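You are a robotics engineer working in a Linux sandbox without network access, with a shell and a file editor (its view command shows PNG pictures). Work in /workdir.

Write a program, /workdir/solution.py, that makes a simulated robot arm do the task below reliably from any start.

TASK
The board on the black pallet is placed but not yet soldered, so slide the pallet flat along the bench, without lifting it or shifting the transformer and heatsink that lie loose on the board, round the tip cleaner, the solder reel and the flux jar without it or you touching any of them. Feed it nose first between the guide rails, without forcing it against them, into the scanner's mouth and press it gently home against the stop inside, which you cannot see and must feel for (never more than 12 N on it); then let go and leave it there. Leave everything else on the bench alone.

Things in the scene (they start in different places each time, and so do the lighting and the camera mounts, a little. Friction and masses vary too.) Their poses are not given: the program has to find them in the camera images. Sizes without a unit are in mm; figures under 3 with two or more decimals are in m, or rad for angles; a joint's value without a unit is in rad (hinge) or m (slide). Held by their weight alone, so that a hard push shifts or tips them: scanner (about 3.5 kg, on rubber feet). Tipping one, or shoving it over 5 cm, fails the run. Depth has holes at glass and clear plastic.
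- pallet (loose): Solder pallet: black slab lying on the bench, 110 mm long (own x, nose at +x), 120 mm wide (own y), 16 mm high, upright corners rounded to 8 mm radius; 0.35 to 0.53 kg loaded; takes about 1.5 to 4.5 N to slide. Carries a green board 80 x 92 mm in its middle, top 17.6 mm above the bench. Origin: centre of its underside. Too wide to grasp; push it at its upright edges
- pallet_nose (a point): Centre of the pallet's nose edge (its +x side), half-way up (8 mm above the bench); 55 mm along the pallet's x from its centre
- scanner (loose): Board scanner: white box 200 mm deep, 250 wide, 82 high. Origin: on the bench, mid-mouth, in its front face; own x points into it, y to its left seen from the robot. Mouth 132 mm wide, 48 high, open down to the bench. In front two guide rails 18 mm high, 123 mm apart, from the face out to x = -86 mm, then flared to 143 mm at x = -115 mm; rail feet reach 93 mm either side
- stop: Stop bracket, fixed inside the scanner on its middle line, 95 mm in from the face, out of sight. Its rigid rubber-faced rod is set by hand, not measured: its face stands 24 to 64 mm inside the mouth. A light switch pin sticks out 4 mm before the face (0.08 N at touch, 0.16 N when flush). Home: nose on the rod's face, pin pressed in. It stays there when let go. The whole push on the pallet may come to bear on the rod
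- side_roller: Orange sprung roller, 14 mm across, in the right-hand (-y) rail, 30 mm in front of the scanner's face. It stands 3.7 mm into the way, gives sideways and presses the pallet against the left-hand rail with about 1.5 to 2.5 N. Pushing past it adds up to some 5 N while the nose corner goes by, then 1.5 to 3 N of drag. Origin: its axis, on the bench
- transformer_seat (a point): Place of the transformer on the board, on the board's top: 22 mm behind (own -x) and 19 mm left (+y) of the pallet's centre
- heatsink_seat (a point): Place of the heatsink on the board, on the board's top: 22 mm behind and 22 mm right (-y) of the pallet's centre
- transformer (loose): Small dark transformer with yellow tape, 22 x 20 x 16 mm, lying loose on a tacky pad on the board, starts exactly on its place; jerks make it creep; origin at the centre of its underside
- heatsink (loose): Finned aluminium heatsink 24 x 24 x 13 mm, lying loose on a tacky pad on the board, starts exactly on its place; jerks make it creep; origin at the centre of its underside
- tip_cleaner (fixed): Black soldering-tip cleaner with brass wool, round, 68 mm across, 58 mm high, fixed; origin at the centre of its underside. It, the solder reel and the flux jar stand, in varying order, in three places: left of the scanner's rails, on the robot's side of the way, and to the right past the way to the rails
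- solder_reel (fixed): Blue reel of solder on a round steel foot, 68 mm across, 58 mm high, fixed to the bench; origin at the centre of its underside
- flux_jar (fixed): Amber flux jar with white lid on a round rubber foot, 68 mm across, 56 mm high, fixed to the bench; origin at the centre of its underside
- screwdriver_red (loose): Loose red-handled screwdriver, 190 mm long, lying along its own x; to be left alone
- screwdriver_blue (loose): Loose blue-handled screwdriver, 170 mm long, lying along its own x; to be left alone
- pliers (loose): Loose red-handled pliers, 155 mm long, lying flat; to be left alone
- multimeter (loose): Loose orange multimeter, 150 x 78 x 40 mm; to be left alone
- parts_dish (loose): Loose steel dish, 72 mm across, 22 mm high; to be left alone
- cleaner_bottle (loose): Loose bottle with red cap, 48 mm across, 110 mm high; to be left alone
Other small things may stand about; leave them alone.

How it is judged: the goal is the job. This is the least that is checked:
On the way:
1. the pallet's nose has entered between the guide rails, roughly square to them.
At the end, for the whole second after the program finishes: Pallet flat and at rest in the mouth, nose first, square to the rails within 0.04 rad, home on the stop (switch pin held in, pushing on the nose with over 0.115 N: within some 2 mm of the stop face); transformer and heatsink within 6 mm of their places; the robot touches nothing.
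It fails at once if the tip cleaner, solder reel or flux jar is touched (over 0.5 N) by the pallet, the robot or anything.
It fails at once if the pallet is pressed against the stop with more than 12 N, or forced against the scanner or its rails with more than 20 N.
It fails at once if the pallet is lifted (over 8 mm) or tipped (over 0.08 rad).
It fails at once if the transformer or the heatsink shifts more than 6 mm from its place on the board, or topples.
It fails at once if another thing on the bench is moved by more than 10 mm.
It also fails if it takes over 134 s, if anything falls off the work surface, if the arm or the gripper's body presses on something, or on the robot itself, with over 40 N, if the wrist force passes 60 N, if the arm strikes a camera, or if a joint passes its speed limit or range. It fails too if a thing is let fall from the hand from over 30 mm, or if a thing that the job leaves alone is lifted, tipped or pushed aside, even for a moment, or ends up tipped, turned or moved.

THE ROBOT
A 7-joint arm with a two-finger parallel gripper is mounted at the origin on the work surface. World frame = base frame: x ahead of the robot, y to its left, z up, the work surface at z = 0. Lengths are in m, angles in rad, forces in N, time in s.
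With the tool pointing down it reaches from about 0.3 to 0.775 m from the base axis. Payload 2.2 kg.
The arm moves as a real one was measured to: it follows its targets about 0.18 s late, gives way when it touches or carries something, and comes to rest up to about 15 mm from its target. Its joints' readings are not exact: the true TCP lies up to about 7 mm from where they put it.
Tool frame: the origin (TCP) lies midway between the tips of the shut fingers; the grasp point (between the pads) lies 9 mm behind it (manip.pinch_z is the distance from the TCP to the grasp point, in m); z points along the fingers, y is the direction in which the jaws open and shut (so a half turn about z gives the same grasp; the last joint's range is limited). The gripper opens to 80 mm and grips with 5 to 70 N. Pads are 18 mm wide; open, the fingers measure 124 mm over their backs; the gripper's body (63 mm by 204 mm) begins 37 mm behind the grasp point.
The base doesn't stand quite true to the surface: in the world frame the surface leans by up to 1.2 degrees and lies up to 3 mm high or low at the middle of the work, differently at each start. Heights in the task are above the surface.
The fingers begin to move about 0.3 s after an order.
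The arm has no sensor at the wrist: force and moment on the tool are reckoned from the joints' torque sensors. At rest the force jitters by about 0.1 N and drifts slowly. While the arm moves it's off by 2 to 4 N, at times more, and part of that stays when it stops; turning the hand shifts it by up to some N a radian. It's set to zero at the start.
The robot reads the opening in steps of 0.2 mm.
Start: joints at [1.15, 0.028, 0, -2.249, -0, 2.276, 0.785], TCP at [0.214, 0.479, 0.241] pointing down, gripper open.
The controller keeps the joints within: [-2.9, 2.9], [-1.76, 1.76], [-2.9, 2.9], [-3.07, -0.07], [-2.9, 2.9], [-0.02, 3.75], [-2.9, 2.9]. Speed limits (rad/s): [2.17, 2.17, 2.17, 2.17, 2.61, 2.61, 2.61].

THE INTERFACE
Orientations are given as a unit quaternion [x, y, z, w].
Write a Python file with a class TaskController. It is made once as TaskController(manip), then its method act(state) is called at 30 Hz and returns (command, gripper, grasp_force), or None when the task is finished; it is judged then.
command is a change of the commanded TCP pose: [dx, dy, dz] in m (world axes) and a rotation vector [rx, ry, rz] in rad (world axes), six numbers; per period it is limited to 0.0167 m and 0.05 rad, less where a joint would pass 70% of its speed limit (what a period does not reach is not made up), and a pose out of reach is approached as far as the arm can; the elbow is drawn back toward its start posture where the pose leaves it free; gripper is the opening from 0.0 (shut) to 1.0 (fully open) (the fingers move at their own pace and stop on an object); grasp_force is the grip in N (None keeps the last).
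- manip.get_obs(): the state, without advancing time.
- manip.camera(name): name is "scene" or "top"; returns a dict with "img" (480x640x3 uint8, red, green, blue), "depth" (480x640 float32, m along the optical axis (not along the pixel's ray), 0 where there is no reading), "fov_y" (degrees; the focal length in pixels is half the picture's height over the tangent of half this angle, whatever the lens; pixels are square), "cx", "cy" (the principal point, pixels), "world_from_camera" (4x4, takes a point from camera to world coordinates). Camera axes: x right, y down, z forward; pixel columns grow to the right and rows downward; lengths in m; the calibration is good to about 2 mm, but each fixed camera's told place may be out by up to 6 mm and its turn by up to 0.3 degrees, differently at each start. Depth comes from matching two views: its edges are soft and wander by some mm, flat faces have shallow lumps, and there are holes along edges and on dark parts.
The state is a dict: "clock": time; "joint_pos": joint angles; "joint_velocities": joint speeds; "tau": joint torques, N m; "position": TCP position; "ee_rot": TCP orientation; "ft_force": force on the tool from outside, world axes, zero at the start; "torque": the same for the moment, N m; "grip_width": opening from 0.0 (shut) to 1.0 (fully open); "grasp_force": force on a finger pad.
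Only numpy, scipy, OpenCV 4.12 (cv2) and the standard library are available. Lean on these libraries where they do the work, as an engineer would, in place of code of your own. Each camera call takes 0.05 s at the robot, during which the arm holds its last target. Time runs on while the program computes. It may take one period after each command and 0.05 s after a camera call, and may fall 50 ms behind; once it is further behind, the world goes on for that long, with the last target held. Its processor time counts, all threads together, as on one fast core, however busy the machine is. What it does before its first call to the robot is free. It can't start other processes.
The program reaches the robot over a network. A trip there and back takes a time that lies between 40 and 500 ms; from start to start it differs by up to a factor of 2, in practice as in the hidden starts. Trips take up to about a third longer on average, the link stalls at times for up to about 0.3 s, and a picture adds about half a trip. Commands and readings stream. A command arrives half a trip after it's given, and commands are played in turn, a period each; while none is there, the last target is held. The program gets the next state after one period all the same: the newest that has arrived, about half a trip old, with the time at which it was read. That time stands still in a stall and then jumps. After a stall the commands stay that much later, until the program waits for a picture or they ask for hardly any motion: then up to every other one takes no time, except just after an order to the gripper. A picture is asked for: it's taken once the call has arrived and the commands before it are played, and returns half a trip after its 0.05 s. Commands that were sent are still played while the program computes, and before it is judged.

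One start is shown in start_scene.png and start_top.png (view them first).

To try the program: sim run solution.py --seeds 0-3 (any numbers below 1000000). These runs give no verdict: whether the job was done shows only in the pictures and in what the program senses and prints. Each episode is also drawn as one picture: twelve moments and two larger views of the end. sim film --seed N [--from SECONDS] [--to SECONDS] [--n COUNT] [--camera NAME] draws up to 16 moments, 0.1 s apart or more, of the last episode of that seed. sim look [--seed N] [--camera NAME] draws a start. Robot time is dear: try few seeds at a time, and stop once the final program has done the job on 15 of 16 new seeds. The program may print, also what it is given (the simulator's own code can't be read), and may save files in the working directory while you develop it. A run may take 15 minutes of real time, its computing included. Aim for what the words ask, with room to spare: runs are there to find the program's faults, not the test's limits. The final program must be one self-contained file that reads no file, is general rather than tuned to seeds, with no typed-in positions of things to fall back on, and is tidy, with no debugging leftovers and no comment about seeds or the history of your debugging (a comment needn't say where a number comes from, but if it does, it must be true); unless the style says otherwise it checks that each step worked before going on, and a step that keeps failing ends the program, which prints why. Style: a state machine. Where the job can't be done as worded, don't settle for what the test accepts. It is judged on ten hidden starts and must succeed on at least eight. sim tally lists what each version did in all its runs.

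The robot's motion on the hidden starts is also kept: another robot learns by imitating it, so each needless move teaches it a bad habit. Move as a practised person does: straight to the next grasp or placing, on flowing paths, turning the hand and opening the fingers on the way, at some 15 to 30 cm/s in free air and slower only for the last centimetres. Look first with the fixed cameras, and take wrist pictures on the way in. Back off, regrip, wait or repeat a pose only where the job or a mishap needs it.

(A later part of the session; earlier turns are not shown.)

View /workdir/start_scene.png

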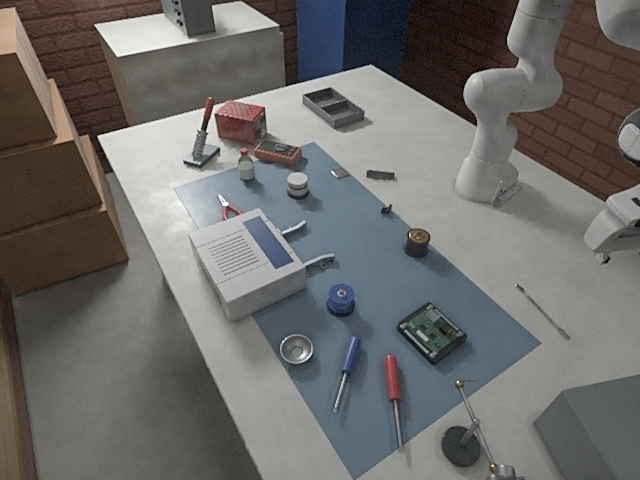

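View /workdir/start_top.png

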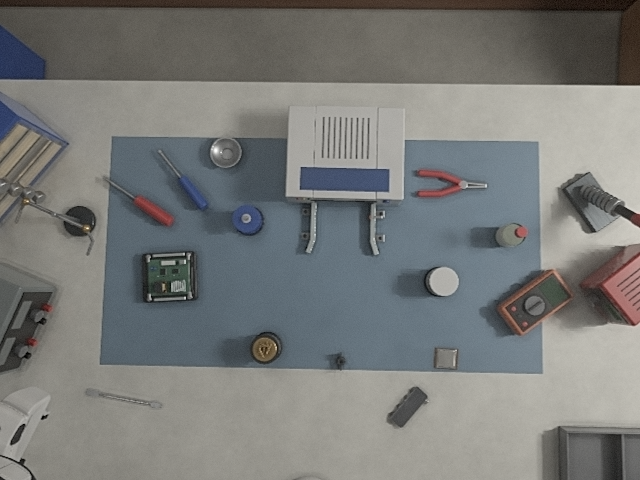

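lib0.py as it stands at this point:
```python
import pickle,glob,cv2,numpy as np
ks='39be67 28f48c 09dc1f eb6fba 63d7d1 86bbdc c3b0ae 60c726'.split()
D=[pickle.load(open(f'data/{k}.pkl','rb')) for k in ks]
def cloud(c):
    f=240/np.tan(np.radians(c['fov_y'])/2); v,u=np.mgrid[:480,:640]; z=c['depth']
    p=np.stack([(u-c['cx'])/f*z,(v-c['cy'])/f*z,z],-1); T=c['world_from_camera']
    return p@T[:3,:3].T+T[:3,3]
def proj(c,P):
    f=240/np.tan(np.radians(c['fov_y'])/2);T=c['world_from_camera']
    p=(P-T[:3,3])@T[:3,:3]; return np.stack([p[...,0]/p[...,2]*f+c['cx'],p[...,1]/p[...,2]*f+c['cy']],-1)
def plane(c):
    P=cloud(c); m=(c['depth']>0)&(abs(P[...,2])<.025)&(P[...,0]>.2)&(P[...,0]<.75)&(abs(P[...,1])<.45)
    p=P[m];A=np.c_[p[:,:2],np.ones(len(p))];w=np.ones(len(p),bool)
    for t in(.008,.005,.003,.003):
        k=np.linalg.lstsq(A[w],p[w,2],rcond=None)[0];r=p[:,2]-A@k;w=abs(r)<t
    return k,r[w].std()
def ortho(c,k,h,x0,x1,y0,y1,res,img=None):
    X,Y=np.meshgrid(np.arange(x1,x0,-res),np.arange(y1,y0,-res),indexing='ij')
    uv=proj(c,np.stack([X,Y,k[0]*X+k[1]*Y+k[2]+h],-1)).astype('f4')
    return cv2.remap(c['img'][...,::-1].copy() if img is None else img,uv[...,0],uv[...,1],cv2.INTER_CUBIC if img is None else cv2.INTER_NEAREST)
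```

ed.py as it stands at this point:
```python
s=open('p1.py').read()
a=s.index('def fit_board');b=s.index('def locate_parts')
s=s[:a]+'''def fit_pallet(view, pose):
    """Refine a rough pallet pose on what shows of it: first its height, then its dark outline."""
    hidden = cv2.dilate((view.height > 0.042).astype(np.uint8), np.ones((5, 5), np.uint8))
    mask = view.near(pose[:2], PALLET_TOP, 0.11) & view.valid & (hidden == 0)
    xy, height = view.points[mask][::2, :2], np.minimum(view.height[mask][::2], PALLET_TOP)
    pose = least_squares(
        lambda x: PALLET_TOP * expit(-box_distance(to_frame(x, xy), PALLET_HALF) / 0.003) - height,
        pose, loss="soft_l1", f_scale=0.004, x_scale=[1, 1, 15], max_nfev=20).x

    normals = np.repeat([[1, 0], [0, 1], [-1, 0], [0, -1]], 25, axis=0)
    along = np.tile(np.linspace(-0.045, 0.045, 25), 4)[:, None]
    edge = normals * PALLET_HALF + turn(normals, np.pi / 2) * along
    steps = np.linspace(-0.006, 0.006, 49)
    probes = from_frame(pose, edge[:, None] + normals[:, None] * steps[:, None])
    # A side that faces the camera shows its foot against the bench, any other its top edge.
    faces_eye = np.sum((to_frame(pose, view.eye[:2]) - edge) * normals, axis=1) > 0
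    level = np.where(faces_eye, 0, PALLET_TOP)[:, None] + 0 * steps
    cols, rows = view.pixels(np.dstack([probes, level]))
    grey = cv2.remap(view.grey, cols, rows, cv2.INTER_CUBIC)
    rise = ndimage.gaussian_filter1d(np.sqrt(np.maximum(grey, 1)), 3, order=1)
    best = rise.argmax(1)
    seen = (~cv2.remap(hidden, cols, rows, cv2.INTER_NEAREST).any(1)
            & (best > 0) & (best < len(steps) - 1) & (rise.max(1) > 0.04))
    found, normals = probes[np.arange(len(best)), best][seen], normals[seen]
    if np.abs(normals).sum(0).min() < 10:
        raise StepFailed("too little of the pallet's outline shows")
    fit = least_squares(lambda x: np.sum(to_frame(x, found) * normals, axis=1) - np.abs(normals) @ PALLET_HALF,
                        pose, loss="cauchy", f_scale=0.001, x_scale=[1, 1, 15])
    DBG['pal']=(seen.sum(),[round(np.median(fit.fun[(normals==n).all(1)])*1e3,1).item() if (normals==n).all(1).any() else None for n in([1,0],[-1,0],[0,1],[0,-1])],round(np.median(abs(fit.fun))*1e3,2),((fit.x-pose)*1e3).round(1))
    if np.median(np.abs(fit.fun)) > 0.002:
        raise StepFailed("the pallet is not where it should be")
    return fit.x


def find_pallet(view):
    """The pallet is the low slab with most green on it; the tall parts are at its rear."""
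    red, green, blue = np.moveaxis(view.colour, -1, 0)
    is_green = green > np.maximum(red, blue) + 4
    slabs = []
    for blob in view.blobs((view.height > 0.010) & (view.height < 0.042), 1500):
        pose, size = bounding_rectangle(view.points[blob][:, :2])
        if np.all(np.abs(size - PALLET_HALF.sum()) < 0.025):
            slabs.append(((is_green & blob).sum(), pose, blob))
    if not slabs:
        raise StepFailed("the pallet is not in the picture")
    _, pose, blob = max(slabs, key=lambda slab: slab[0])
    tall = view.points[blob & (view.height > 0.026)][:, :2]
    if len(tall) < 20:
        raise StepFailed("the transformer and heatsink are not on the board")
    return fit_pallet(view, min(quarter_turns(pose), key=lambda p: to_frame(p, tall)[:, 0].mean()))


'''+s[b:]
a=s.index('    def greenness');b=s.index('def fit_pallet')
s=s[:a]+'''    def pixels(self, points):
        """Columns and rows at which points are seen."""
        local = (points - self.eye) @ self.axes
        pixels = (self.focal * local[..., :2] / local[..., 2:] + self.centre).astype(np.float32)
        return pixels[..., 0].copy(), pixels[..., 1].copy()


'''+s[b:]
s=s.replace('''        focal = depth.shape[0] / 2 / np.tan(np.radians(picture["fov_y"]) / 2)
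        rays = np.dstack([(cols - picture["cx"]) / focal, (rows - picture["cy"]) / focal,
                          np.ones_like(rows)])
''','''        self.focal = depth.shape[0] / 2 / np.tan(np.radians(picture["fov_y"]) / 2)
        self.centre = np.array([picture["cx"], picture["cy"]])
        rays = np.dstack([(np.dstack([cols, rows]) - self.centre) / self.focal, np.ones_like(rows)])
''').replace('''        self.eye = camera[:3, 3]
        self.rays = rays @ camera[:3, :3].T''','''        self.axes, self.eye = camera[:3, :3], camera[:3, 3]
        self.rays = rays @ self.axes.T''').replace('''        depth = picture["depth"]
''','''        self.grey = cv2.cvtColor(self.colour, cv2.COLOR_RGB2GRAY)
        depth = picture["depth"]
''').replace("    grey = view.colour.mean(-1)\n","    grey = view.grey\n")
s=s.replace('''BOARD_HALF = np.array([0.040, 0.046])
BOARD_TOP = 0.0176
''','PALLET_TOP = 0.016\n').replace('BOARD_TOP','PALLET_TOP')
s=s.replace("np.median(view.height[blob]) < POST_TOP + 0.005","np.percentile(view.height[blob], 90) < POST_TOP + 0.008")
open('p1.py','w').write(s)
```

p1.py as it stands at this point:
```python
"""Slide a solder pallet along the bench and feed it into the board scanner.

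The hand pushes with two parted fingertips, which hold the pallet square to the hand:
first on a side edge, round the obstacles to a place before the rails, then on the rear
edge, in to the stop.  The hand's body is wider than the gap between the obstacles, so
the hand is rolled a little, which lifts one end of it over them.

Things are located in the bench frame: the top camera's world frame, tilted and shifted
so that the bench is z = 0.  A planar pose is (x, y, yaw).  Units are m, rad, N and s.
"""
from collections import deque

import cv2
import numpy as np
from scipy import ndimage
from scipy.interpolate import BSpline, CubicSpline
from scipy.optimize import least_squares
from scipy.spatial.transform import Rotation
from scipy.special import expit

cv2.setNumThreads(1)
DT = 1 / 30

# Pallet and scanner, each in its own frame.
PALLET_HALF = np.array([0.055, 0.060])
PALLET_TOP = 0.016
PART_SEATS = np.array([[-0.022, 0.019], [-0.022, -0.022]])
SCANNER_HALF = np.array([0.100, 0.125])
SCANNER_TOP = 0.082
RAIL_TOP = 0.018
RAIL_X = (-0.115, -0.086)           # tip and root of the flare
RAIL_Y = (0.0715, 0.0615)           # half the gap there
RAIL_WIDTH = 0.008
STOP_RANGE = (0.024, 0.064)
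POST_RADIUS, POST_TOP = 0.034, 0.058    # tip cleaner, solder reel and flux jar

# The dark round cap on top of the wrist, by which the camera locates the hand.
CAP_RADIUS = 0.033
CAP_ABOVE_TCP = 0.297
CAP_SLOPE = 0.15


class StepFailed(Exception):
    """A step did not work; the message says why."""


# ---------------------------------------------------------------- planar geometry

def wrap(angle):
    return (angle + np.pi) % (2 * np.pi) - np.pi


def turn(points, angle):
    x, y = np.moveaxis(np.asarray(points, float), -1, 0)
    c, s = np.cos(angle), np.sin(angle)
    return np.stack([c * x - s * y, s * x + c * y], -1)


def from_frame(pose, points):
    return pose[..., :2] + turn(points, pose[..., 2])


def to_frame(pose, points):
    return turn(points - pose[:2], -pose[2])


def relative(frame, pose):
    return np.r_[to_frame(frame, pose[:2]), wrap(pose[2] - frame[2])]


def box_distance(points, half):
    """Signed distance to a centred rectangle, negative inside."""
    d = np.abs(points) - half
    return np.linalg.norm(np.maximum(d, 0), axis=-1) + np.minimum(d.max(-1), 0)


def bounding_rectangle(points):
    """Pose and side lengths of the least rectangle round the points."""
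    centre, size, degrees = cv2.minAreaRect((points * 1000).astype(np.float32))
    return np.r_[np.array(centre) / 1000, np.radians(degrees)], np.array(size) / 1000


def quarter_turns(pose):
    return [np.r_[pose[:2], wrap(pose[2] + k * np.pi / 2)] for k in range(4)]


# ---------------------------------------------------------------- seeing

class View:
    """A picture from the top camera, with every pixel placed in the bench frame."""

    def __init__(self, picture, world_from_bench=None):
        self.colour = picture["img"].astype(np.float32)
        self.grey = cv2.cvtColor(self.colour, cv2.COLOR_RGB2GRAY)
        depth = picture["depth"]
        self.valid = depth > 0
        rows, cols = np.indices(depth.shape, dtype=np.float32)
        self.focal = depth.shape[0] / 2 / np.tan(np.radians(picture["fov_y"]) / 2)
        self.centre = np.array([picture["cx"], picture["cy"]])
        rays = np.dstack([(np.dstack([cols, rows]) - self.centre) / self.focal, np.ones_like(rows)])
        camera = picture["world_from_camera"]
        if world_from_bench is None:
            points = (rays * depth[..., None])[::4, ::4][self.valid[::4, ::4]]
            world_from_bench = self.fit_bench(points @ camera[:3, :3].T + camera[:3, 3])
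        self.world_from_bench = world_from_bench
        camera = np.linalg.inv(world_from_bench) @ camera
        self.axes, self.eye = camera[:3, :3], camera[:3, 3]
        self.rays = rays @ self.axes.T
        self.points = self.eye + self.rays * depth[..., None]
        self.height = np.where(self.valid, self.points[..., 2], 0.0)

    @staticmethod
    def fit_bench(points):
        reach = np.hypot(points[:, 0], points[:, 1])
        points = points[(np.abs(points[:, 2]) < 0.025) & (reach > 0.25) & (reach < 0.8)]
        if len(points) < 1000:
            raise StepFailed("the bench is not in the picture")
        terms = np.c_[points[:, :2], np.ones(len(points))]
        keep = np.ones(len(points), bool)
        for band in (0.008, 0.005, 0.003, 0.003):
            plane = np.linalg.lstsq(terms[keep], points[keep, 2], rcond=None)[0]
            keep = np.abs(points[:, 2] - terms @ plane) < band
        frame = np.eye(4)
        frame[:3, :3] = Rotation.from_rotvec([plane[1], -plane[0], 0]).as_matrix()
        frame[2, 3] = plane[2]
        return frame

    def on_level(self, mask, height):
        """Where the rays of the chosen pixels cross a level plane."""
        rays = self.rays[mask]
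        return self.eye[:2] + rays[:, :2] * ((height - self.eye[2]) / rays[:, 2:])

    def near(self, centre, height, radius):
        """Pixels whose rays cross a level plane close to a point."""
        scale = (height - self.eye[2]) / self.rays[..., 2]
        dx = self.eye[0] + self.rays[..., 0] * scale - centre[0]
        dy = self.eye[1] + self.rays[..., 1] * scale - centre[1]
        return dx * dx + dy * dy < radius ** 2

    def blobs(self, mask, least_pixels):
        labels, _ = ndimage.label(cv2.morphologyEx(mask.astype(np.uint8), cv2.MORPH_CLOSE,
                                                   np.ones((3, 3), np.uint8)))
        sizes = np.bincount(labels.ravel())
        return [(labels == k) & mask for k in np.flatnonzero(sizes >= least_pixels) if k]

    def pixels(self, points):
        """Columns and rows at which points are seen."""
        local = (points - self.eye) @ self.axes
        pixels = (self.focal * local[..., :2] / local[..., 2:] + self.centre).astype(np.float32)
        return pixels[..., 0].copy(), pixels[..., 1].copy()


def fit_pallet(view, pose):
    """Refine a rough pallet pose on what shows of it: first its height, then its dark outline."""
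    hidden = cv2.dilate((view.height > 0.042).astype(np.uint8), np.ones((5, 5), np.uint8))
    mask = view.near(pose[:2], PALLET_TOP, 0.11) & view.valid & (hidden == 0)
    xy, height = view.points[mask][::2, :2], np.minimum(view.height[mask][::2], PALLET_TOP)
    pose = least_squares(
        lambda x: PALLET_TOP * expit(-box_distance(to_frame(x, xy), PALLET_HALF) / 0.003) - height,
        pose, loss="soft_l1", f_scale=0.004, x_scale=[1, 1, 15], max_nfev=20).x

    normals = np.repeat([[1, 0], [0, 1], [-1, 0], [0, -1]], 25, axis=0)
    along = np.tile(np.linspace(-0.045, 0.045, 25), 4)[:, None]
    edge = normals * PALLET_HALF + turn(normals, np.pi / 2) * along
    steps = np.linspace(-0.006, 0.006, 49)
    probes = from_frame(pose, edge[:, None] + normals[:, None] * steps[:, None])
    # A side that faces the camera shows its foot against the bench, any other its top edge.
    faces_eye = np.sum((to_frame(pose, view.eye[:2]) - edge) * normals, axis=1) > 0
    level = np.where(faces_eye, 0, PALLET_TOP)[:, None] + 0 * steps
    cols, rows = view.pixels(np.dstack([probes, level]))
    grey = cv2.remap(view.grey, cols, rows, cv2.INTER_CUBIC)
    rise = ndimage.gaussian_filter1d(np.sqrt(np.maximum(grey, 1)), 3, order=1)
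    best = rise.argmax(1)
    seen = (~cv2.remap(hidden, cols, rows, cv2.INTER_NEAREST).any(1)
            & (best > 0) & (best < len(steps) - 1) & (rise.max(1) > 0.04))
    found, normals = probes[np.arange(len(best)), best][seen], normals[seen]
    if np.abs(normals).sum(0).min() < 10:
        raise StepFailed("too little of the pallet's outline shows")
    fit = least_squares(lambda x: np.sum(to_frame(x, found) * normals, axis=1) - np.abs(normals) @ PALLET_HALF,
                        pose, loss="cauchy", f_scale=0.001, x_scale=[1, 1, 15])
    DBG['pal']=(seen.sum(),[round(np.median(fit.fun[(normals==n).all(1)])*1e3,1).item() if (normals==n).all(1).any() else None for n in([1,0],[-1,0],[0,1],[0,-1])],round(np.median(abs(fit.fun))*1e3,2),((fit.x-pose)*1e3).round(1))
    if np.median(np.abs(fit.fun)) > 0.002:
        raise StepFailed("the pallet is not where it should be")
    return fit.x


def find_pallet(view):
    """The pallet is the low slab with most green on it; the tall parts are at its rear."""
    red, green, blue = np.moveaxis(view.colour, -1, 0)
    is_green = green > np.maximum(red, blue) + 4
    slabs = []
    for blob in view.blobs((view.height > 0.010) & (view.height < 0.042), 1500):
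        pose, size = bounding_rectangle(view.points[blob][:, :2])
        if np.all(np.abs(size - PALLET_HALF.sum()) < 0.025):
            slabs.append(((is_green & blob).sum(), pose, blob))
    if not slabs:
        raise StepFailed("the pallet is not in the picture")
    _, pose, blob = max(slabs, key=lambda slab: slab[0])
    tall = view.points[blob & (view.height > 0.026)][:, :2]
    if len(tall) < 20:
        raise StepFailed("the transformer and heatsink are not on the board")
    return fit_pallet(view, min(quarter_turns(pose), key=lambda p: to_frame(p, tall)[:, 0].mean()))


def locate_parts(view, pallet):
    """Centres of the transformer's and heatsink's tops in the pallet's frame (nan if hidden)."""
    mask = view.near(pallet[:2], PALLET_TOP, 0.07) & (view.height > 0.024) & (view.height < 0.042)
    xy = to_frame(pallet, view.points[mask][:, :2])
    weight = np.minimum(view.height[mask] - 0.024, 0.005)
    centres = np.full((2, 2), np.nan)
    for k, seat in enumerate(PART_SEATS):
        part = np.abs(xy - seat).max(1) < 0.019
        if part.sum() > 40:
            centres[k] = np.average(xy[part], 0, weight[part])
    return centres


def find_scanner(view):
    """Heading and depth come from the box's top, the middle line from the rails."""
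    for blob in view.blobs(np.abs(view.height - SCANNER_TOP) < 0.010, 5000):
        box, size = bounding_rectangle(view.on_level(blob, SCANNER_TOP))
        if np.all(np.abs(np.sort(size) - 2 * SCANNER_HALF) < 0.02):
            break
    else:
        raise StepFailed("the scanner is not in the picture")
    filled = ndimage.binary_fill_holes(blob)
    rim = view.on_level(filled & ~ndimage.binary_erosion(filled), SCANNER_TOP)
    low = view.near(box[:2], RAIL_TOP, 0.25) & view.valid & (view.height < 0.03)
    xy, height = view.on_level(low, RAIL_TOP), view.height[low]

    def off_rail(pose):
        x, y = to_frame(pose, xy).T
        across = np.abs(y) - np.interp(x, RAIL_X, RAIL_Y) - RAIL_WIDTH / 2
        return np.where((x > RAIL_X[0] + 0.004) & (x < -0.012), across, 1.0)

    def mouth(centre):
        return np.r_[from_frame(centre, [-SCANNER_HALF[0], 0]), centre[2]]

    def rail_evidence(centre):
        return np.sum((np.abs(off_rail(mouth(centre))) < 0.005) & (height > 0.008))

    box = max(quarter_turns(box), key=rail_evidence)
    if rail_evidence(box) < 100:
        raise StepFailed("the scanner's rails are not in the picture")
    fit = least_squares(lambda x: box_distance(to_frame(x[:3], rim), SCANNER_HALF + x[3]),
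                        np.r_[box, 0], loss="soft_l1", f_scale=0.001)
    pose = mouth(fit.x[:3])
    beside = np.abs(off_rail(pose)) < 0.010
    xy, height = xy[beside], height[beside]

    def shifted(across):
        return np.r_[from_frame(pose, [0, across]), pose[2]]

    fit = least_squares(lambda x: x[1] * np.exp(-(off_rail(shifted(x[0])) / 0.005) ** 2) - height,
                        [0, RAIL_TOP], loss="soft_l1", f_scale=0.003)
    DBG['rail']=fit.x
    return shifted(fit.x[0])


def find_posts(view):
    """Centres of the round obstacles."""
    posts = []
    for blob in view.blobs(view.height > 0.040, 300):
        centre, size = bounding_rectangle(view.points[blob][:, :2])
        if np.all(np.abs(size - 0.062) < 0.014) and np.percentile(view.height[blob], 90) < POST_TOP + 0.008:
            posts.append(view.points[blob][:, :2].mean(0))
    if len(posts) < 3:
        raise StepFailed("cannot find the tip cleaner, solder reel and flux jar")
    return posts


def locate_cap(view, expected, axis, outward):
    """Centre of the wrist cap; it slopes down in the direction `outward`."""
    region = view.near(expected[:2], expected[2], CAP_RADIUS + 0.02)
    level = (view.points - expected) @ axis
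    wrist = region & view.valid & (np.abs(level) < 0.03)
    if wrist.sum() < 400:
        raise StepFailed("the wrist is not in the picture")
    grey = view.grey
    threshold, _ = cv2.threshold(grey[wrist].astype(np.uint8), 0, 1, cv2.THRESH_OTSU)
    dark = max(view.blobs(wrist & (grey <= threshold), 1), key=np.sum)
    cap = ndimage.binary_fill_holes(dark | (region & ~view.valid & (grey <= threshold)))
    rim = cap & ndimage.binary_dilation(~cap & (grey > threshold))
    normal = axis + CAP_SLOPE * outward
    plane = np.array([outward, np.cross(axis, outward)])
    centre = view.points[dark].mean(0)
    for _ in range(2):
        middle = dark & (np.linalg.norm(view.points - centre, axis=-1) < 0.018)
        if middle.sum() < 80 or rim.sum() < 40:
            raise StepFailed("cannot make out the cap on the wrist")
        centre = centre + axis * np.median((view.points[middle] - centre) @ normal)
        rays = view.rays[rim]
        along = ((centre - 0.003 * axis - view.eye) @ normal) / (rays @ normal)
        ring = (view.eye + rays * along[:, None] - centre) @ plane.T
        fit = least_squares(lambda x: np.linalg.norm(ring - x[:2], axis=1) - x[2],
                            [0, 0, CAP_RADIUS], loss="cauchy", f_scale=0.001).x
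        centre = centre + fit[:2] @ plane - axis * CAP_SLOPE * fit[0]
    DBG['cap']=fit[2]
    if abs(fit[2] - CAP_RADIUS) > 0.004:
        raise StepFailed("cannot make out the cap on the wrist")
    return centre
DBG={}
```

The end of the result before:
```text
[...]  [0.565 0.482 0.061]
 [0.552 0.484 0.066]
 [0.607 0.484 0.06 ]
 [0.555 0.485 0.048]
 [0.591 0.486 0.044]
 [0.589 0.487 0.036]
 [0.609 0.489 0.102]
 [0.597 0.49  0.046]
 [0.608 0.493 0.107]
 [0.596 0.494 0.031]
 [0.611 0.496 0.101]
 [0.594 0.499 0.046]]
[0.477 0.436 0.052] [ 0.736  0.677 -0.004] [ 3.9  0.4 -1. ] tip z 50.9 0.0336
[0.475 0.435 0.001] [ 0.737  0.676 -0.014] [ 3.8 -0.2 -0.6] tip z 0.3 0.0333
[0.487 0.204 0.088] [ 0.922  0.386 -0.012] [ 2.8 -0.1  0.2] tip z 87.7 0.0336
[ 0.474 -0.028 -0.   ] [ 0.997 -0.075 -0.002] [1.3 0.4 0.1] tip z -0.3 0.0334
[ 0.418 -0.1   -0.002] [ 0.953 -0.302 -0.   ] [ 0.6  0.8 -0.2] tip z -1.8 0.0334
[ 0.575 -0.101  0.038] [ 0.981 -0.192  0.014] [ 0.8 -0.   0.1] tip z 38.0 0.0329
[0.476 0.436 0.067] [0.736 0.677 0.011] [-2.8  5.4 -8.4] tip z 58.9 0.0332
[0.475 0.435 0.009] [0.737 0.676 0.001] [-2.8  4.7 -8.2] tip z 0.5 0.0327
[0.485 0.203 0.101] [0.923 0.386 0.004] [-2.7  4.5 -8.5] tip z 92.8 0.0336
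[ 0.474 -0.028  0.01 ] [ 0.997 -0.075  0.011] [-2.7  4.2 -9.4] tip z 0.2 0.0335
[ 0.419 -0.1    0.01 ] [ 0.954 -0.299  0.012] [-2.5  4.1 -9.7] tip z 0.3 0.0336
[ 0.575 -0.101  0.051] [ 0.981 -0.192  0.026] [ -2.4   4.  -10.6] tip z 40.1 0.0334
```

```bash
cd /workdir; cat > ed.py <<'E'
import re
s=open('p1.py').read()
s=s.replace('DBG={}\n','');s=re.sub(r"    DBG\[.*\n","",s)
s=s.replace('''    fit = least_squares(lambda x: np.sum(to_frame(x, found) * normals, axis=1) - np.abs(normals) @ PALLET_HALF,
                        pose, loss="cauchy", f_scale=0.001, x_scale=[1, 1, 15])
''','''    half, weight = np.abs(normals) @ PALLET_HALF, np.where(faces_eye[seen], 0.4, 1.0)
    fit = least_squares(lambda x: weight * (np.sum(to_frame(x, found) * normals, axis=1) - half),
                        pose, loss="cauchy", f_scale=0.001, x_scale=[1, 1, 15])
''')
s=s.replace('''        if part.sum() > 40:
''','''        covered = view.height[view.near(from_frame(pallet, seat), 0.03, 0.020)] > 0.042
        if part.sum() > 40 and not covered.any():
''')
s=s.replace("from scipy.interpolate import BSpline, CubicSpline","from scipy.interpolate import BPoly, BSpline")
s=s.replace('''# The dark round cap''','''# The hand.
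FINGER_HALF_WIDTH = 0.009
OPENING = 0.5                       # share of the full opening
PUSH_HEIGHT = 0.008                 # of the TCP above the bench
HOVER_HEIGHT = 0.034
STANDOFF = 0.008                    # between fingers and pallet while the hand comes down
ROLL = 0.15
BODY_HALF = np.array([0.030, 0.103])
BODY_ABOVE_TCP = (0.046, 0.090)

# The dark round cap''')
s=s.replace('''

class StepFailed''','''
# The job.
STAGING_X = -0.207                  # the pallet's centre before the rails, in the scanner's frame
FREE_SPEED, SLIDE_SPEED, FEED_SPEED, TOUCH_SPEED = 0.28, 0.12, 0.035, 0.025
LEAST_SLIDING_FORCE = 2.0
MAX_TRIES = 3


class StepFailed''',1)
s+='''

# ---------------------------------------------------------------- planning
# A hand pose is (x, y, z, yaw, pitch, roll); with all angles zero the hand points down
# and its jaws open along y.  A positive roll lifts the +y end of its body.

class Edge:
    """An edge of the pallet, given by its outward normal, and how the hand stands at it."""

    def __init__(self, normal, roll):
        self.normal, self.roll = np.array(normal, float), roll
        self.depth = np.abs(self.normal) @ PALLET_HALF
        self.hand_yaw = abs(normal[1]) * np.pi / 2

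    def hand(self, pallet, gap=0.0, height=PUSH_HEIGHT):
        """Hand pose(s) with the fingers `gap` from this edge of the pallet pose(s)."""
        xy = from_frame(pallet, self.normal * (self.depth + FINGER_HALF_WIDTH + gap))
        rest = np.broadcast_arrays(height, pallet[..., 2] + self.hand_yaw, 0.0, self.roll)
        return np.concatenate([xy, np.stack(rest, -1)], -1)

    def push_direction(self, pallet):
        return np.r_[turn(-self.normal, pallet[2]), 0]


class Clearance:
    """Distance from the pallet and the hand's body to whatever else stands on the bench."""

    CELL, CORNER, SHAPE = 0.002, np.array([0.0, -0.7]), (450, 700)
    LEVELS = np.array([0.007, 0.032, POST_TOP])

    def __init__(self, view, pallet, posts):
        height = cv2.medianBlur(view.height.astype(np.float32), 3)
        solid = view.valid & (height > self.LEVELS[0]) & (height < 0.2)
        xy, height = view.points[solid][:, :2], height[solid]
        cells = np.round((xy - self.CORNER) / self.CELL).astype(int)
        keep = np.all((cells >= 0) & (cells < self.SHAPE), axis=1)
        keep &= box_distance(to_frame(pallet, xy), PALLET_HALF) > 0.010
        for post in posts:
            keep &= np.linalg.norm(xy - post, axis=1) > POST_RADIUS + 0.010
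        self.maps = []
        for level in self.LEVELS:
            free = np.ones(self.SHAPE, np.uint8)
            free[tuple(cells[keep & (height > level)].T)] = 0
            self.maps.append(cv2.distanceTransform(free, cv2.DIST_L2, cv2.DIST_MASK_PRECISE) * self.CELL)
        self.posts = np.array(posts)

    def distance(self, points, layer):
        cells = np.moveaxis((points - self.CORNER) / self.CELL, -1, 0)
        distance = ndimage.map_coordinates(self.maps[layer], cells, float, order=1, mode="nearest")
        if self.LEVELS[layer] < POST_TOP:
            to_posts = np.linalg.norm(points[..., None, :] - self.posts, axis=-1).min(-1)
            distance = np.minimum(distance, to_posts - POST_RADIUS)
        return distance

    @staticmethod
    def outline(half, radius):
        """Points round a rectangle with rounded corners."""
        angles = np.linspace(0, np.pi / 2, 3)
        inner = half - radius
        quarter = np.vstack([inner + radius * np.c_[np.cos(angles), np.sin(angles)],
                             [[half[0], y] for y in np.linspace(0, inner[1], 4)[:-1]],
                             [[x, half[1]] for x in np.linspace(0, inner[0], 3)[:-1]]])
        return np.unique(np.vstack([quarter * sign for sign in ([1, 1], [1, -1], [-1, 1], [-1, -1])]), axis=0)

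    def of_pallet(self):
        """A function that gives the clearance at each of a row of pallet poses."""
        outline = self.outline(PALLET_HALF, 0.008)
        return lambda poses: self.distance(from_frame(poses[:, None], outline), 0).min(1)

    def of_hand(self, edge):
        """The same for the hand's body while it pushes at `edge`."""
        outline = self.outline(BODY_HALF, 0.012)
        body = np.vstack([np.c_[outline, np.full(len(outline), z)] for z in BODY_ABOVE_TCP])
        body = Rotation.from_euler("x", edge.roll).apply(body)
        layers = np.searchsorted(self.LEVELS, body[:, 2] + PUSH_HEIGHT - 0.005) - 1

        def clearance(poses):
            points = from_frame(edge.hand(poses)[:, None, [0, 1, 3]], body[:, :2])
            return np.min([self.distance(points[:, layers == k], k).min(1) for k in np.unique(layers)], 0)

        return clearance


def plan_slide(start, scanner, edge, clearance):
    """Pallet poses from `start` to the place before the rails, for a push at a side edge.

    The pallet stays square on both fingers while the line of the push passes between
    them, which limits how sharply the path may turn or run askew.
    """
    gyration_squared = 0.004
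    u = np.linspace(0, 1, 41)
    basis = BSpline.design_matrix(u, np.r_[0, 0, 0, np.linspace(0, 1, 4), 1, 1, 1], 3).toarray()
    local = relative(scanner, start)
    of_pallet, of_hand = clearance.of_pallet(), clearance.of_hand(edge)

    def path(x):
        along = basis @ np.r_[local[0], x[:5]]
        yaw = basis @ np.r_[local[2], x[5:]]
        return np.c_[from_frame(scanner, np.c_[along, local[1] * (1 - u)]), yaw + scanner[2]]

    def strain(poses):
        """How askew each step is, and how far off the fingers' middle its push must act."""
        step = np.diff(poses, axis=0)
        ahead = turn(-edge.normal, poses[:-1, 2] + step[:, 2] / 2)
        forward = np.sum(step[:, :2] * ahead, axis=1)
        skew = np.sum(step[:, :2] * turn(ahead, np.pi / 2), axis=1) / forward
        return skew, gyration_squared * step[:, 2] / forward + edge.depth * skew

    def cost(x):
        poses = path(x)
        skew, lever = strain(poses)
        return np.r_[skew / 0.3, lever / 0.02, np.diff(lever) / 0.004,
                     np.maximum(np.abs(lever) - 0.015, 0) / 0.002,
                     np.maximum(np.abs(skew) - 0.25, 0) / 0.03,
                     np.maximum(0.030 - of_pallet(poses), 0) / 0.004,
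                     np.maximum(0.030 - of_hand(poses), 0) / 0.004,
                     (x[4] - STAGING_X) / 0.004, x[9] / 0.008]

    guess = np.r_[np.linspace(local[0], STAGING_X, 6)[1:], np.linspace(local[2], 0, 6)[1:]]
    poses = path(least_squares(cost, guess, x_scale=np.repeat([0.01, 0.1], 5), ftol=1e-3, max_nfev=25).x)
    room = min(of_pallet(poses).min(), of_hand(poses).min())
    if room < 0.002:
        raise StepFailed("no clear way for the pallet and the hand to the rails")
    return poses


def plan_feed(start, scanner):
    """Pallet poses that line it up by the root of the flares and end just short of any stop."""
    local = relative(scanner, start)
    lined_up = RAIL_X[1] - PALLET_HALF[0]
    x = np.linspace(local[0], STOP_RANGE[0] - 0.006 - PALLET_HALF[0], 80)
    left = np.clip((lined_up - x) / max(lined_up - local[0], 0.01), 0, 1)
    left = ndimage.uniform_filter1d(left, 5, mode="nearest")
    left /= max(left[0], 1e-9)
    return np.c_[from_frame(scanner, np.c_[x, local[1] * left]), scanner[2] + local[2] * left]


def choose_rear_edge(pallet, scanner, clearance):
    """The hand pushes level unless a roll gives its body more room."""
    poses = plan_feed(pallet, scanner)
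    poses = np.vstack([np.r_[from_frame(pallet, [-0.02, 0]), pallet[2]], poses])
    edges = [Edge([-1, 0], roll) for roll in (0, ROLL, -ROLL)]
    room = [min(clearance.of_hand(edge)(poses).min(), 0.025) for edge in edges]
    if max(room) < 0.002:
        raise StepFailed("no room for the hand behind the pallet")
    return edges[np.argmax(room)]


def curve(*control):
    """Hand poses along a Bezier curve."""
    return BPoly(np.array(control)[:, None], [0, 1])(np.linspace(0, 1, 40))


def raised(pose, height):
    return np.r_[pose[:2], height, pose[3:]]


def timed(path, speed, end_speed=0.0, acceleration=0.5):
    """One hand pose per period along a path, from rest, within a speed limit for each pose."""
    metric = np.array([1, 1, 1, 0.24, 0.24, 0.24])
    distance = np.r_[0, np.cumsum(np.linalg.norm(np.diff(path, axis=0) * metric, axis=1) + 1e-9)]
    s = np.linspace(0, distance[-1], 500)
    squared = np.interp(s, distance, np.broadcast_to(speed, len(path))) ** 2
    squared[0], squared[-1] = 0, end_speed ** 2
    gain = 2 * acceleration * s
    squared = np.minimum(np.minimum.accumulate(squared - gain) + gain,
                         np.minimum.accumulate((squared + gain)[::-1])[::-1] - gain)
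    v = np.sqrt(np.maximum(squared, 0))
    t = np.r_[0, np.cumsum(2 * np.diff(s) / (v[1:] + v[:-1]))]
    ticks = np.arange(-2, t[-1] / DT + (0 if end_speed else 3)) * DT
    at = ndimage.uniform_filter1d(np.interp(ticks, t, s), 5, mode="nearest")
    if end_speed:
        at = at[:-2]
    return np.column_stack([np.interp(at, distance, column) for column in path.T])


# ---------------------------------------------------------------- moving

class Arm:
    """Turns wanted hand poses in the bench frame into commands.

    The arm acts like a spring with dry friction in its joints.  Its lag, its friction and
    the expected push are fed forward; what error remains is learnt from the late readings.
    """

    LINKS = [(0, 0.333, 0), (0, 0, -1), (0, 0.316, 1), (0.0825, 0, 1), (-0.0825, 0.384, -1),
             (0, 0, 1), (0.088, 0, 1)]      # a, d, twist in quarter turns
    FLANGE, TCP = 0.107, 0.2192             # along the last joint's axis
    JOINT_STIFFNESS = np.array([40, 30, 50, 25, 35, 25, 10.0])
    FLANGE_STIFFNESS = np.repeat([270.0, 18.0], 3)
    FRICTION = np.array([0.5, 0.95, 0.5, 0.81, 0.3, 0.48, 0.35])
    LAG = 0.14
    DOWN = Rotation.from_euler("x", np.pi)

    def __init__(self, state, world_from_bench):
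        self.state = state
        self.tilt = Rotation.from_matrix(world_from_bench[:3, :3])
        self.origin = world_from_bench[:3, 3].copy()
        self.target = self.wanted = (state["position"], Rotation.from_quat(state["ee_rot"]))
        self.pose = np.r_[self.position(),
                          (self.tilt.inv() * self.wanted[1] * self.DOWN.inv()).as_euler("ZYX")]
        self.slip, self.load = np.zeros(7), np.zeros(3)
        self.twist, self.bias = np.zeros(6), np.zeros(6)
        self.history = deque([(*self.wanted, self.twist, self.bias)] * 40, maxlen=40)
        self.delays = deque([12], maxlen=40)
        self.error = np.zeros(6)
        self.clock = state["clock"]

    @property
    def delay(self):
        """Periods from a command to the reading that shows it."""
        return int(np.median(self.delays))

    def position(self):
        return self.tilt.inv().apply(self.state["position"] - self.origin)

    def force(self):
        return self.tilt.inv().apply(self.state["ft_force"])

    def calibrate(self, view):
        """Shift the bench frame so that the readings put the hand where the camera sees it."""
        hand = self.tilt.inv() * Rotation.from_quat(self.state["ee_rot"])
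        axis = hand.apply([0, 0, -1])
        angle = self.state["joint_pos"][6] - np.pi / 4
        expected = self.position() + CAP_ABOVE_TCP * axis
        shift = locate_cap(view, expected, axis, hand.apply([np.cos(angle), -np.sin(angle), 0])) - expected
        self.origin -= self.tilt.apply(shift)
        self.pose = self.pose + np.r_[shift, 0, 0, 0]

    def paused(self, state):
        """The arm has held its last target while a picture was taken."""
        self.state = state
        self.history.extend([self.history[-1]] * self.history.maxlen)

    def jacobians(self):
        """For the TCP and for the flange."""
        frame, origins, axes = np.eye(4), [], []
        for (a, d, sin_twist), angle in zip(self.LINKS, self.state["joint_pos"]):
            cos_twist, c, s = 1 - abs(sin_twist), np.cos(angle), np.sin(angle)
            frame = frame @ [[c, -s, 0, a],
                             [s * cos_twist, c * cos_twist, -sin_twist, -d * sin_twist],
                             [s * sin_twist, c * sin_twist, cos_twist, d * cos_twist],
                             [0, 0, 0, 1]]
            origins.append(frame[:3, 3])
            axes.append(frame[:3, 2])
        origins, axes = np.array(origins), np.array(axes)
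        return [np.vstack([np.cross(axes, origins[-1] + reach * axes[-1] - origins).T, axes.T])
                for reach in (self.TCP, self.FLANGE)]

    def learn(self, touching, guided):
        if self.state["clock"] <= self.clock:
            return
        self.clock = self.state["clock"]
        here = self.state["position"]
        ago = np.argmin([np.linalg.norm(past[0] - here) for past in reversed(self.history)])
        if not touching and np.linalg.norm(self.history[-1 - ago][2][:3]) > 0.12:
            self.delays.append(ago)
        position, rotation, twist, bias = self.history[-1 - self.delay]
        self.error = np.r_[position - here, (rotation * Rotation.from_quat(self.state["ee_rot"]).inv()).as_rotvec()]
        # Error along a quick motion may be mere timing, so it is left out.
        weighted = twist * np.repeat([1, 0.04], 3)
        error = self.error - twist * (weighted @ self.error) / (weighted @ twist + 0.015 ** 2)
        gain = DT / 0.5 / (1 + (weighted @ twist) / 0.15 ** 2)
        free = [0, 0, 1, 1, 1, 0] if guided else 1
        limit = np.repeat([0.012, 0.05], 3)
        self.bias = np.clip(self.bias + gain * (bias + error - self.bias) * free, -limit, limit)

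    def step(self, pose, push=None, guided=False):
        """The command for the next pose.

        `push` is the direction in which the pallet is being pushed, if it is; `guided` says
        that the rails steer it, and the hand must not fight them.
        """
        self.learn(push is not None, guided)
        position = self.origin + self.tilt.apply(pose[:3])
        rotation = self.tilt * Rotation.from_euler("ZYX", pose[3:]) * self.DOWN
        move = np.r_[position - self.wanted[0], (rotation * self.wanted[1].inv()).as_rotvec()]
        self.pose, self.wanted = pose, (position, rotation)
        self.twist = self.twist + 0.5 * (move / DT - self.twist)
        self.history.append((position, rotation, self.twist, self.bias))

        tcp, flange = self.jacobians()
        self.slip = np.clip(self.slip + np.clip(np.linalg.pinv(tcp) @ move / 0.002, -0.3, 0.3), -1, 1)
        self.load += 0.15 * ((0 if push is None else LEAST_SLIDING_FORCE * push) - self.load)
        stiffness = np.diag(self.JOINT_STIFFNESS) + flange.T @ (self.FLANGE_STIFFNESS[:, None] * flange)
        torque = self.FRICTION * self.slip + tcp[:3].T @ self.load
        lead = tcp @ np.linalg.solve(stiffness, torque) + self.LAG * self.twist + self.bias

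        shift = position + lead[:3] - self.target[0]
        swing = (Rotation.from_rotvec(lead[3:]) * rotation * self.target[1].inv()).as_rotvec()
        command = np.r_[shift, swing] / max(1, np.linalg.norm(shift) / 0.016, np.linalg.norm(swing) / 0.048)
        self.target = (self.target[0] + command[:3], Rotation.from_rotvec(command[3:]) * self.target[1])
        return command


# ---------------------------------------------------------------- the job

class TaskController:
    """A state machine: each state yields commands and returns the next state (None: finished).

    survey -> reach_side -> slide -> go_behind -> feed -> press_home -> let_go
    go_behind leads back to reach_side if the pallet is off the rails' line, and feed and
    press_home lead to back_off, and so to another try, if the pallet sticks on the way in.
    """

    def __init__(self, manip):
        self.manip = manip
        self.state = self.arm = None
        self.tries = {}
        self.commands = self.run()

    def act(self, state):
        self.state = state
        if self.arm:
            self.arm.state = state
        command = next(self.commands, None)
        return None if command is None else (command, OPENING, None)

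    def run(self):
        state = self.survey
        try:
            while state:
                state = yield from state()
        except StepFailed as reason:
            print(f"Stopped in {state.__name__}: {reason}.")

    # ---- helpers

    def count_failure(self, step, reason):
        self.tries[step] = self.tries.get(step, 0) + 1
        if self.tries[step] >= MAX_TRIES:
            raise StepFailed(f"{reason} ({MAX_TRIES} tries)")
        print(f"Trying again: {reason}.")

    def look(self, measure):
        """Take a picture and measure in it, again if that fails."""
        while True:
            picture = self.manip.camera("top")
            self.state = self.manip.get_obs()
            if self.arm:
                self.arm.paused(self.state)
            try:
                return measure(View(picture, self.bench if self.arm else None))
            except StepFailed as reason:
                self.count_failure(measure.__name__, str(reason))

    def move(self, path, speed=FREE_SPEED):
        for pose in timed(path, speed):
            yield self.arm.step(pose)
        for _ in range(4):
            yield self.arm.step(self.arm.pose)

    def lift_off(self):
        """Control poses that take the fingers off the pallet and above it."""
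        back = self.arm.pose - np.r_[0.012 * self.edge.push_direction(self.pallet), 0, 0, 0]
        return [self.arm.pose, back, raised(back, 0.07)]

    def push(self, poses, speed, end_speed=0.0):
        """Hand poses that come down beside the edge, meet it gently and drive the pallet
        through `poses`; with each, the pallet pose it belongs to, or None before contact."""
        edge = self.edge
        beside = edge.hand(poses[0], STANDOFF + 0.002)
        way_in = curve(self.arm.pose, raised(beside, self.arm.pose[2]), beside, beside,
                       edge.hand(poses[0], STANDOFF / 2))
        hands = edge.hand(poses)
        travelled = np.linalg.norm(poses[:, :2] - poses[0, :2], axis=1)
        limits = np.r_[np.linspace(0.09, TOUCH_SPEED, len(way_in)),
                       np.minimum(speed, np.sqrt(TOUCH_SPEED ** 2 + 0.25 * np.maximum(travelled - 0.004, 0)))]
        ahead = edge.push_direction(poses[0])
        for pose in timed(np.vstack([way_in, hands]), limits, end_speed, acceleration=0.25):
            touching = (pose[:3] - hands[0, :3]) @ ahead > 0 and pose[2] < PALLET_TOP
            yield pose, poses[np.argmin(np.linalg.norm(hands[:, :2] - pose[:2], axis=1))] if touching else None

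    def nose_depth(self):
        """How far the nose is inside the scanner's face while the fingers push at the rear."""
        return to_frame(self.scanner, self.arm.position()[:2])[0] + FINGER_HALF_WIDTH + 2 * PALLET_HALF[0]

    def check_parts(self, view):
        shifts = np.linalg.norm(locate_parts(view, self.pallet) - self.parts, axis=1)
        if np.any(shifts > 0.006):
            raise StepFailed("the transformer or the heatsink has left its place")

    # ---- states

    def survey(self):
        def find_things(view):
            self.bench = view.world_from_bench
            self.pallet, self.scanner = find_pallet(view), find_scanner(view)
            self.parts = locate_parts(view, self.pallet)
            self.clearance = Clearance(view, self.pallet, find_posts(view))

        self.look(find_things)
        if abs(relative(self.scanner, self.pallet)[2]) > 0.7:
            raise StepFailed("the pallet's nose points too far from the scanner's heading")
        self.arm = Arm(self.state, self.bench)
        yield self.arm.step(self.arm.pose)
        return self.reach_side

    def reach_side(self):
        """Plan the slide, bring the hand over the edge to be pushed and see where the hand is."""
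        self.edge = Edge([0, np.sign(relative(self.scanner, self.pallet)[1])], ROLL)
        self.route = plan_slide(self.pallet, self.scanner, self.edge, self.clearance)
        start, hover = self.arm.pose, self.edge.hand(self.pallet, -0.004, HOVER_HEIGHT)
        yield from self.move(curve(start, raised(start, max(start[2] - 0.03, 0.09)), raised(hover, 0.11), hover))
        self.look(self.arm.calibrate)
        return self.slide

    def slide(self):
        resting = self.arm.force()
        remaining = np.linalg.norm(self.route[:, :2] - self.route[-1, :2], axis=1)
        for pose, pallet in self.push(self.route, np.minimum(SLIDE_SPEED, 0.03 + 2.5 * remaining)):
            yield self.arm.step(pose, None if pallet is None else self.edge.push_direction(pallet))
            if np.linalg.norm(self.arm.force() - resting) > 20:
                yield from self.move(curve(*self.lift_off()))
                raise StepFailed("the hand or the pallet has run into something")
        self.pallet = self.route[-1]
        for _ in range(6):
            yield self.arm.step(self.arm.pose, self.edge.push_direction(self.pallet))
        return self.go_behind

    def go_behind(self):
        """Swing over the rear corner to the rear edge, and see whether the slide has worked."""
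        def find_hand_and_pallet(view):
            self.arm.calibrate(view)
            self.pallet = fit_pallet(view, self.pallet)
            self.check_parts(view)

        departure = self.lift_off()
        self.edge = choose_rear_edge(self.pallet, self.scanner, self.clearance)
        hover = self.edge.hand(self.pallet, STANDOFF + 0.008, HOVER_HEIGHT)
        yield from self.move(curve(*departure, raised(hover, 0.06), hover))
        self.look(find_hand_and_pallet)
        x, y, yaw = relative(self.scanner, self.pallet)
        run_up = RAIL_X[1] - PALLET_HALF[0] - x
        if abs(yaw) > 0.3:
            raise StepFailed("the pallet has turned away from the rails")
        if abs(y) > 0.005 + 0.15 * max(run_up, 0):
            self.count_failure("slide", f"the pallet lies {abs(y) * 1000:.0f} mm off the rails' line")
            return self.reach_side
        return self.feed

    def feed(self):
        """Push the pallet between the rails and past the roller, nearly to the nearest stop."""
        poses = plan_feed(self.pallet, self.scanner)
        nose = to_frame(self.scanner, poses[:, :2])[:, 0] + PALLET_HALF[0]
        # The arm's spring is loaded further for as long as the news of the stop is under way.
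        self.feel_speed = min(0.005 / (self.arm.delay * DT + 0.5), 0.007)
        speed = np.minimum(np.interp(nose, [RAIL_X[0] - 0.015, RAIL_X[0]], [0.06, FEED_SPEED]),
                           self.feel_speed + 4 * (nose[-1] - nose))
        ahead = self.edge.push_direction(self.scanner)
        for pose, pallet in self.push(poses, speed, self.feel_speed):
            guided = pallet is not None and to_frame(self.scanner, pallet[:2])[0] + PALLET_HALF[0] > RAIL_X[1]
            yield self.arm.step(pose, None if pallet is None else ahead, guided)
            if pallet is not None and self.arm.error[:3] @ ahead > 0.028:
                self.count_failure("feed", "the pallet sticks in the rails")
                return self.back_off
        return self.press_home

    def press_home(self):
        """Creep on until the hand no longer advances although its target does."""
        ahead = self.edge.push_direction(self.scanner)
        readings = []
        while True:
            yield self.arm.step(self.arm.pose + np.r_[ahead * self.feel_speed * DT, 0, 0, 0], ahead, True)
            now, depth = self.state["clock"], self.nose_depth()
            readings.append((now, depth))
            earlier = [d for clock, d in readings if clock <= now - 0.5]
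            if earlier and depth - earlier[-1] < 0.2 * 0.5 * self.feel_speed:
                break
            if depth > STOP_RANGE[1] + 0.010:
                yield from self.move(curve(*self.lift_off()))
                raise StepFailed("there is no stop where it should be")
        if depth < STOP_RANGE[0] - 0.007:
            self.count_failure("feed", "the pallet sticks short of the stop")
            return self.back_off
        self.home_depth = depth
        return self.let_go

    def withdraw(self):
        """Draw the hand back out of the camera's way and find the pallet again."""
        def find_pallet_in_rails(view):
            self.pallet = fit_pallet(view, self.pallet)
            self.check_parts(view)

        centre = from_frame(self.scanner, [self.nose_depth() - PALLET_HALF[0], 0])
        self.pallet = np.r_[centre, self.scanner[2]]
        start = self.arm.pose
        yield from self.move(curve(start, self.edge.hand(self.pallet, 0.03),
                                   self.edge.hand(self.pallet, 0.09, 0.05)))
        self.look(find_pallet_in_rails)

    def back_off(self):
        yield from self.withdraw()
        return self.feed

    def let_go(self):
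        yield from self.withdraw()
        x, y, yaw = relative(self.scanner, self.pallet)
        depth = x + PALLET_HALF[0]
        if abs(yaw) > 0.04 or abs(depth - self.home_depth) > 0.006:
            self.count_failure("feed", "the pallet does not lie square where the stop was felt")
            return self.feed
        print(f"The pallet is home, its nose {depth * 1000:.0f} mm inside the mouth.")
        return None
'''
open('solution.py','w').write(s)
E
python3 ed.py
cat > t3.py <<'E'
import pickle,glob,time,sys
from lib0 import D
import solution as S
from solution import *
np.set_printoptions(suppress=True,linewidth=200,precision=3)
C=[d['top'] for d in D]+[pickle.load(open(f,'rb')) for f in sorted(glob.glob('first/*'))]
ims=[]
for i,c in enumerate(C):
    v=View(c);p=find_pallet(v);s=find_scanner(v);t=time.process_time();cl=Clearance(v,p,find_posts(v));e=Edge([0,1],ROLL)
    try:P=plan_slide(p,s,e,cl)
    except StepFailed as x: print(i,x);continue
    t=time.process_time()-t
    st=np.diff(P,axis=0);ah=turn(-e.normal,P[:-1,2]+st[:,2]/2);f=(st[:,:2]*ah).sum(1);sk=(st[:,:2]*turn(ah,np.pi/2)).sum(1)/f
    lev=[abs(c2*st[:,2]/f+.06*sk).max()*1e3 for c2 in(.002,.004,.0056)]
    r=choose_rear_edge(P[-1],s,cl);h=cl.of_hand(e)(P)
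    print(i,p,'end',relative(s,P[-1]),'pal %.0f hand0 %.0f hand %.0f'%(cl.of_pallet()(P).min()*1e3,h[0]*1e3,h[4:].min()*1e3),'skew %.2f'%abs(sk).max(),np.round(lev),'rear',r.roll,(cl.of_hand(r)(plan_feed(P[-1],s)).min()*1e3).round(),'t %.2f'%t)
E
OMP_NUM_THREADS=1 python3 t3.py
```

```text
0 [0.513 0.316 0.117] end [-0.207 -0.     0.   ] pal 34 hand0 32 hand 29 skew 0.21 [ 8. 15. 26.] rear 0 54.0 t 0.08
1 [ 0.482  0.298 -0.041] end [-0.209  0.    -0.001] pal 18 hand0 77 hand 20 skew 0.26 [12. 16. 20.] rear 0 55.0 t 0.14
2 [ 0.503  0.308 -0.22 ] end [-0.207  0.     0.   ] pal 31 hand0 66 hand 32 skew 0.04 [1. 3. 5.] rear 0 50.0 t 0.11
3 [ 0.474  0.288 -0.161] end [-0.206  0.    -0.   ] pal 27 hand0 82 hand 26 skew 0.08 [3. 6. 9.] rear 0 35.0 t 0.11
4 [ 0.499  0.291 -0.16 ] end [-0.207 -0.     0.   ] pal 28 hand0 81 hand 28 skew 0.07 [1. 3. 4.] rear 0 70.0 t 0.11
5 [ 0.474  0.291 -0.238] end [-0.204  0.     0.   ] pal 24 hand0 91 hand 25 skew 0.17 [ 7. 14. 24.] rear 0.15 70.0 t 0.09
6 [ 0.518  0.301 -0.084] end [-0.205  0.    -0.   ] pal 19 hand0 62 hand 20 skew 0.25 [ 9. 15. 20.] rear 0 52.0 t 0.15
7 [0.483 0.312 0.164] end [-0.207  0.     0.   ] pal 34 hand0 33 hand 29 skew 0.12 [ 4. 10. 17.] rear 0.15 55.0 t 0.10
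8 [0.488 0.298 0.139] end [-0.206 -0.     0.   ] pal 24 hand0 56 hand 25 skew 0.22 [ 9. 15. 25.] rear 0 51.0 t 0.12
9 [0.468 0.292 0.227] end [-0.206  0.     0.001] pal 24 hand0 58 hand 26 skew 0.16 [ 7. 15. 24.] rear 0.15 58.0 t 0.10
10 [ 0.494  0.306 -0.21 ] end [-0.206 -0.    -0.   ] pal 19 hand0 74 hand 19 skew 0.18 [ 9. 12. 16.] rear 0 46.0 t 0.12
11 [ 0.52   0.306 -0.147] end [-0.207  0.    -0.   ] pal 27 hand0 60 hand 27 skew 0.13 [ 4.  6. 10.] rear 0 49.0 t 0.12
12 [0.49  0.27  0.246] end [-0.206 -0.    -0.   ] pal 29 hand0 64 hand 28 skew 0.25 [11. 16. 28.] rear 0 54.0 t 0.12
13 [0.497 0.27  0.161] end [-0.203 -0.    -0.001] pal 22 hand0 68 hand 23 skew 0.26 [13. 15. 20.] rear 0 60.0 t 0.13
14 [ 0.488  0.287 -0.19 ] end [-0.203  0.     0.   ] pal 23 hand0 92 hand 22 skew 0.16 [ 9.  9. 14.] rear 0 49.0 t 0.12
15 [ 0.506  0.311 -0.149] end [-0.207 -0.     0.   ] pal 30 hand0 57 hand 29 skew 0.08 [2. 3. 6.] rear 0 57.0 t 0.08
16 [ 0.494  0.302 -0.007] end [-0.208  0.    -0.001] pal 15 hand0 66 hand 16 skew 0.26 [11. 16. 21.] rear 0 58.0 t 0.14
17 [ 0.504  0.31  -0.184] end [-0.206 -0.    -0.   ] pal 29 hand0 60 hand 28 skew 0.12 [4. 4. 7.] rear 0 58.0 t 0.09
18 [ 0.47   0.317 -0.185] end [-0.202  0.     0.   ] pal 22 hand0 61 hand 24 skew 0.22 [12. 15. 20.] rear 0.15 68.0 t 0.09
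19 [0.478 0.305 0.224] end [-0.205 -0.     0.   ] pal 24 hand0 38 hand 24 skew 0.19 [11. 14. 18.] rear 0 51.0 t 0.14
20 [0.488 0.314 0.022] end [-0.207  0.     0.   ] pal 29 hand0 51 hand 29 skew 0.08 [ 3.  6. 10.] rear 0.15 41.0 t 0.08
21 [ 0.513  0.286 -0.06 ] end [-0.206  0.    -0.001] pal 18 hand0 73 hand 20 skew 0.26 [11. 16. 20.] rear 0 33.0 t 0.14
22 [0.521 0.3   0.041] end [-0.207  0.     0.   ] pal 30 hand0 58 hand 29 skew 0.25 [11. 15. 28.] rear 0 47.0 t 0.08
23 [0.493 0.281 0.17 ] end [-0.206  0.     0.   ] pal 27 hand0 68 hand 20 skew 0.28 [14. 17. 27.] rear 0 57.0 t 0.11
24 [0.465 0.28  0.142] end [-0.206 -0.    -0.   ] pal 28 hand0 69 hand 28 skew 0.16 [ 5.  9. 14.] rear -0.15 70.0 t 0.08
25 [0.501 0.302 0.11 ] end [-0.206 -0.    -0.   ] pal 24 hand0 52 hand 20 skew 0.26 [14. 16. 21.] rear 0 45.0 t 0.15
26 [ 0.477  0.27  -0.053] end [-0.204  0.    -0.   ] pal 25 hand0 95 hand 26 skew 0.23 [ 8. 10. 13.] rear 0 48.0 t 0.10
27 [ 0.498  0.279 -0.076] end [-0.209 -0.     0.   ] pal 25 hand0 88 hand 25 skew 0.16 [ 5.  8. 14.] rear 0 52.0 t 0.12
28 [ 0.506  0.301 -0.168] end [-0.207  0.    -0.   ] pal 27 hand0 70 hand 27 skew 0.17 [ 6.  7. 10.] rear 0 41.0 t 0.09
29 [0.512 0.32  0.208] end [-0.206 -0.    -0.001] pal 27 hand0 22 hand 23 skew 0.28 [14. 17. 30.] rear -0.15 67.0 t 0.12
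30 [ 0.479  0.324 -0.248] end [-0.208 -0.     0.   ] pal 28 hand0 63 hand 28 skew 0.15 [ 5. 13. 21.] rear 0 58.0 t 0.15
31 [ 0.508  0.326 -0.193] end [-0.208 -0.     0.   ] pal 23 hand0 51 hand 22 skew 0.12 [5. 6. 9.] rear 0 58.0 t 0.10
```

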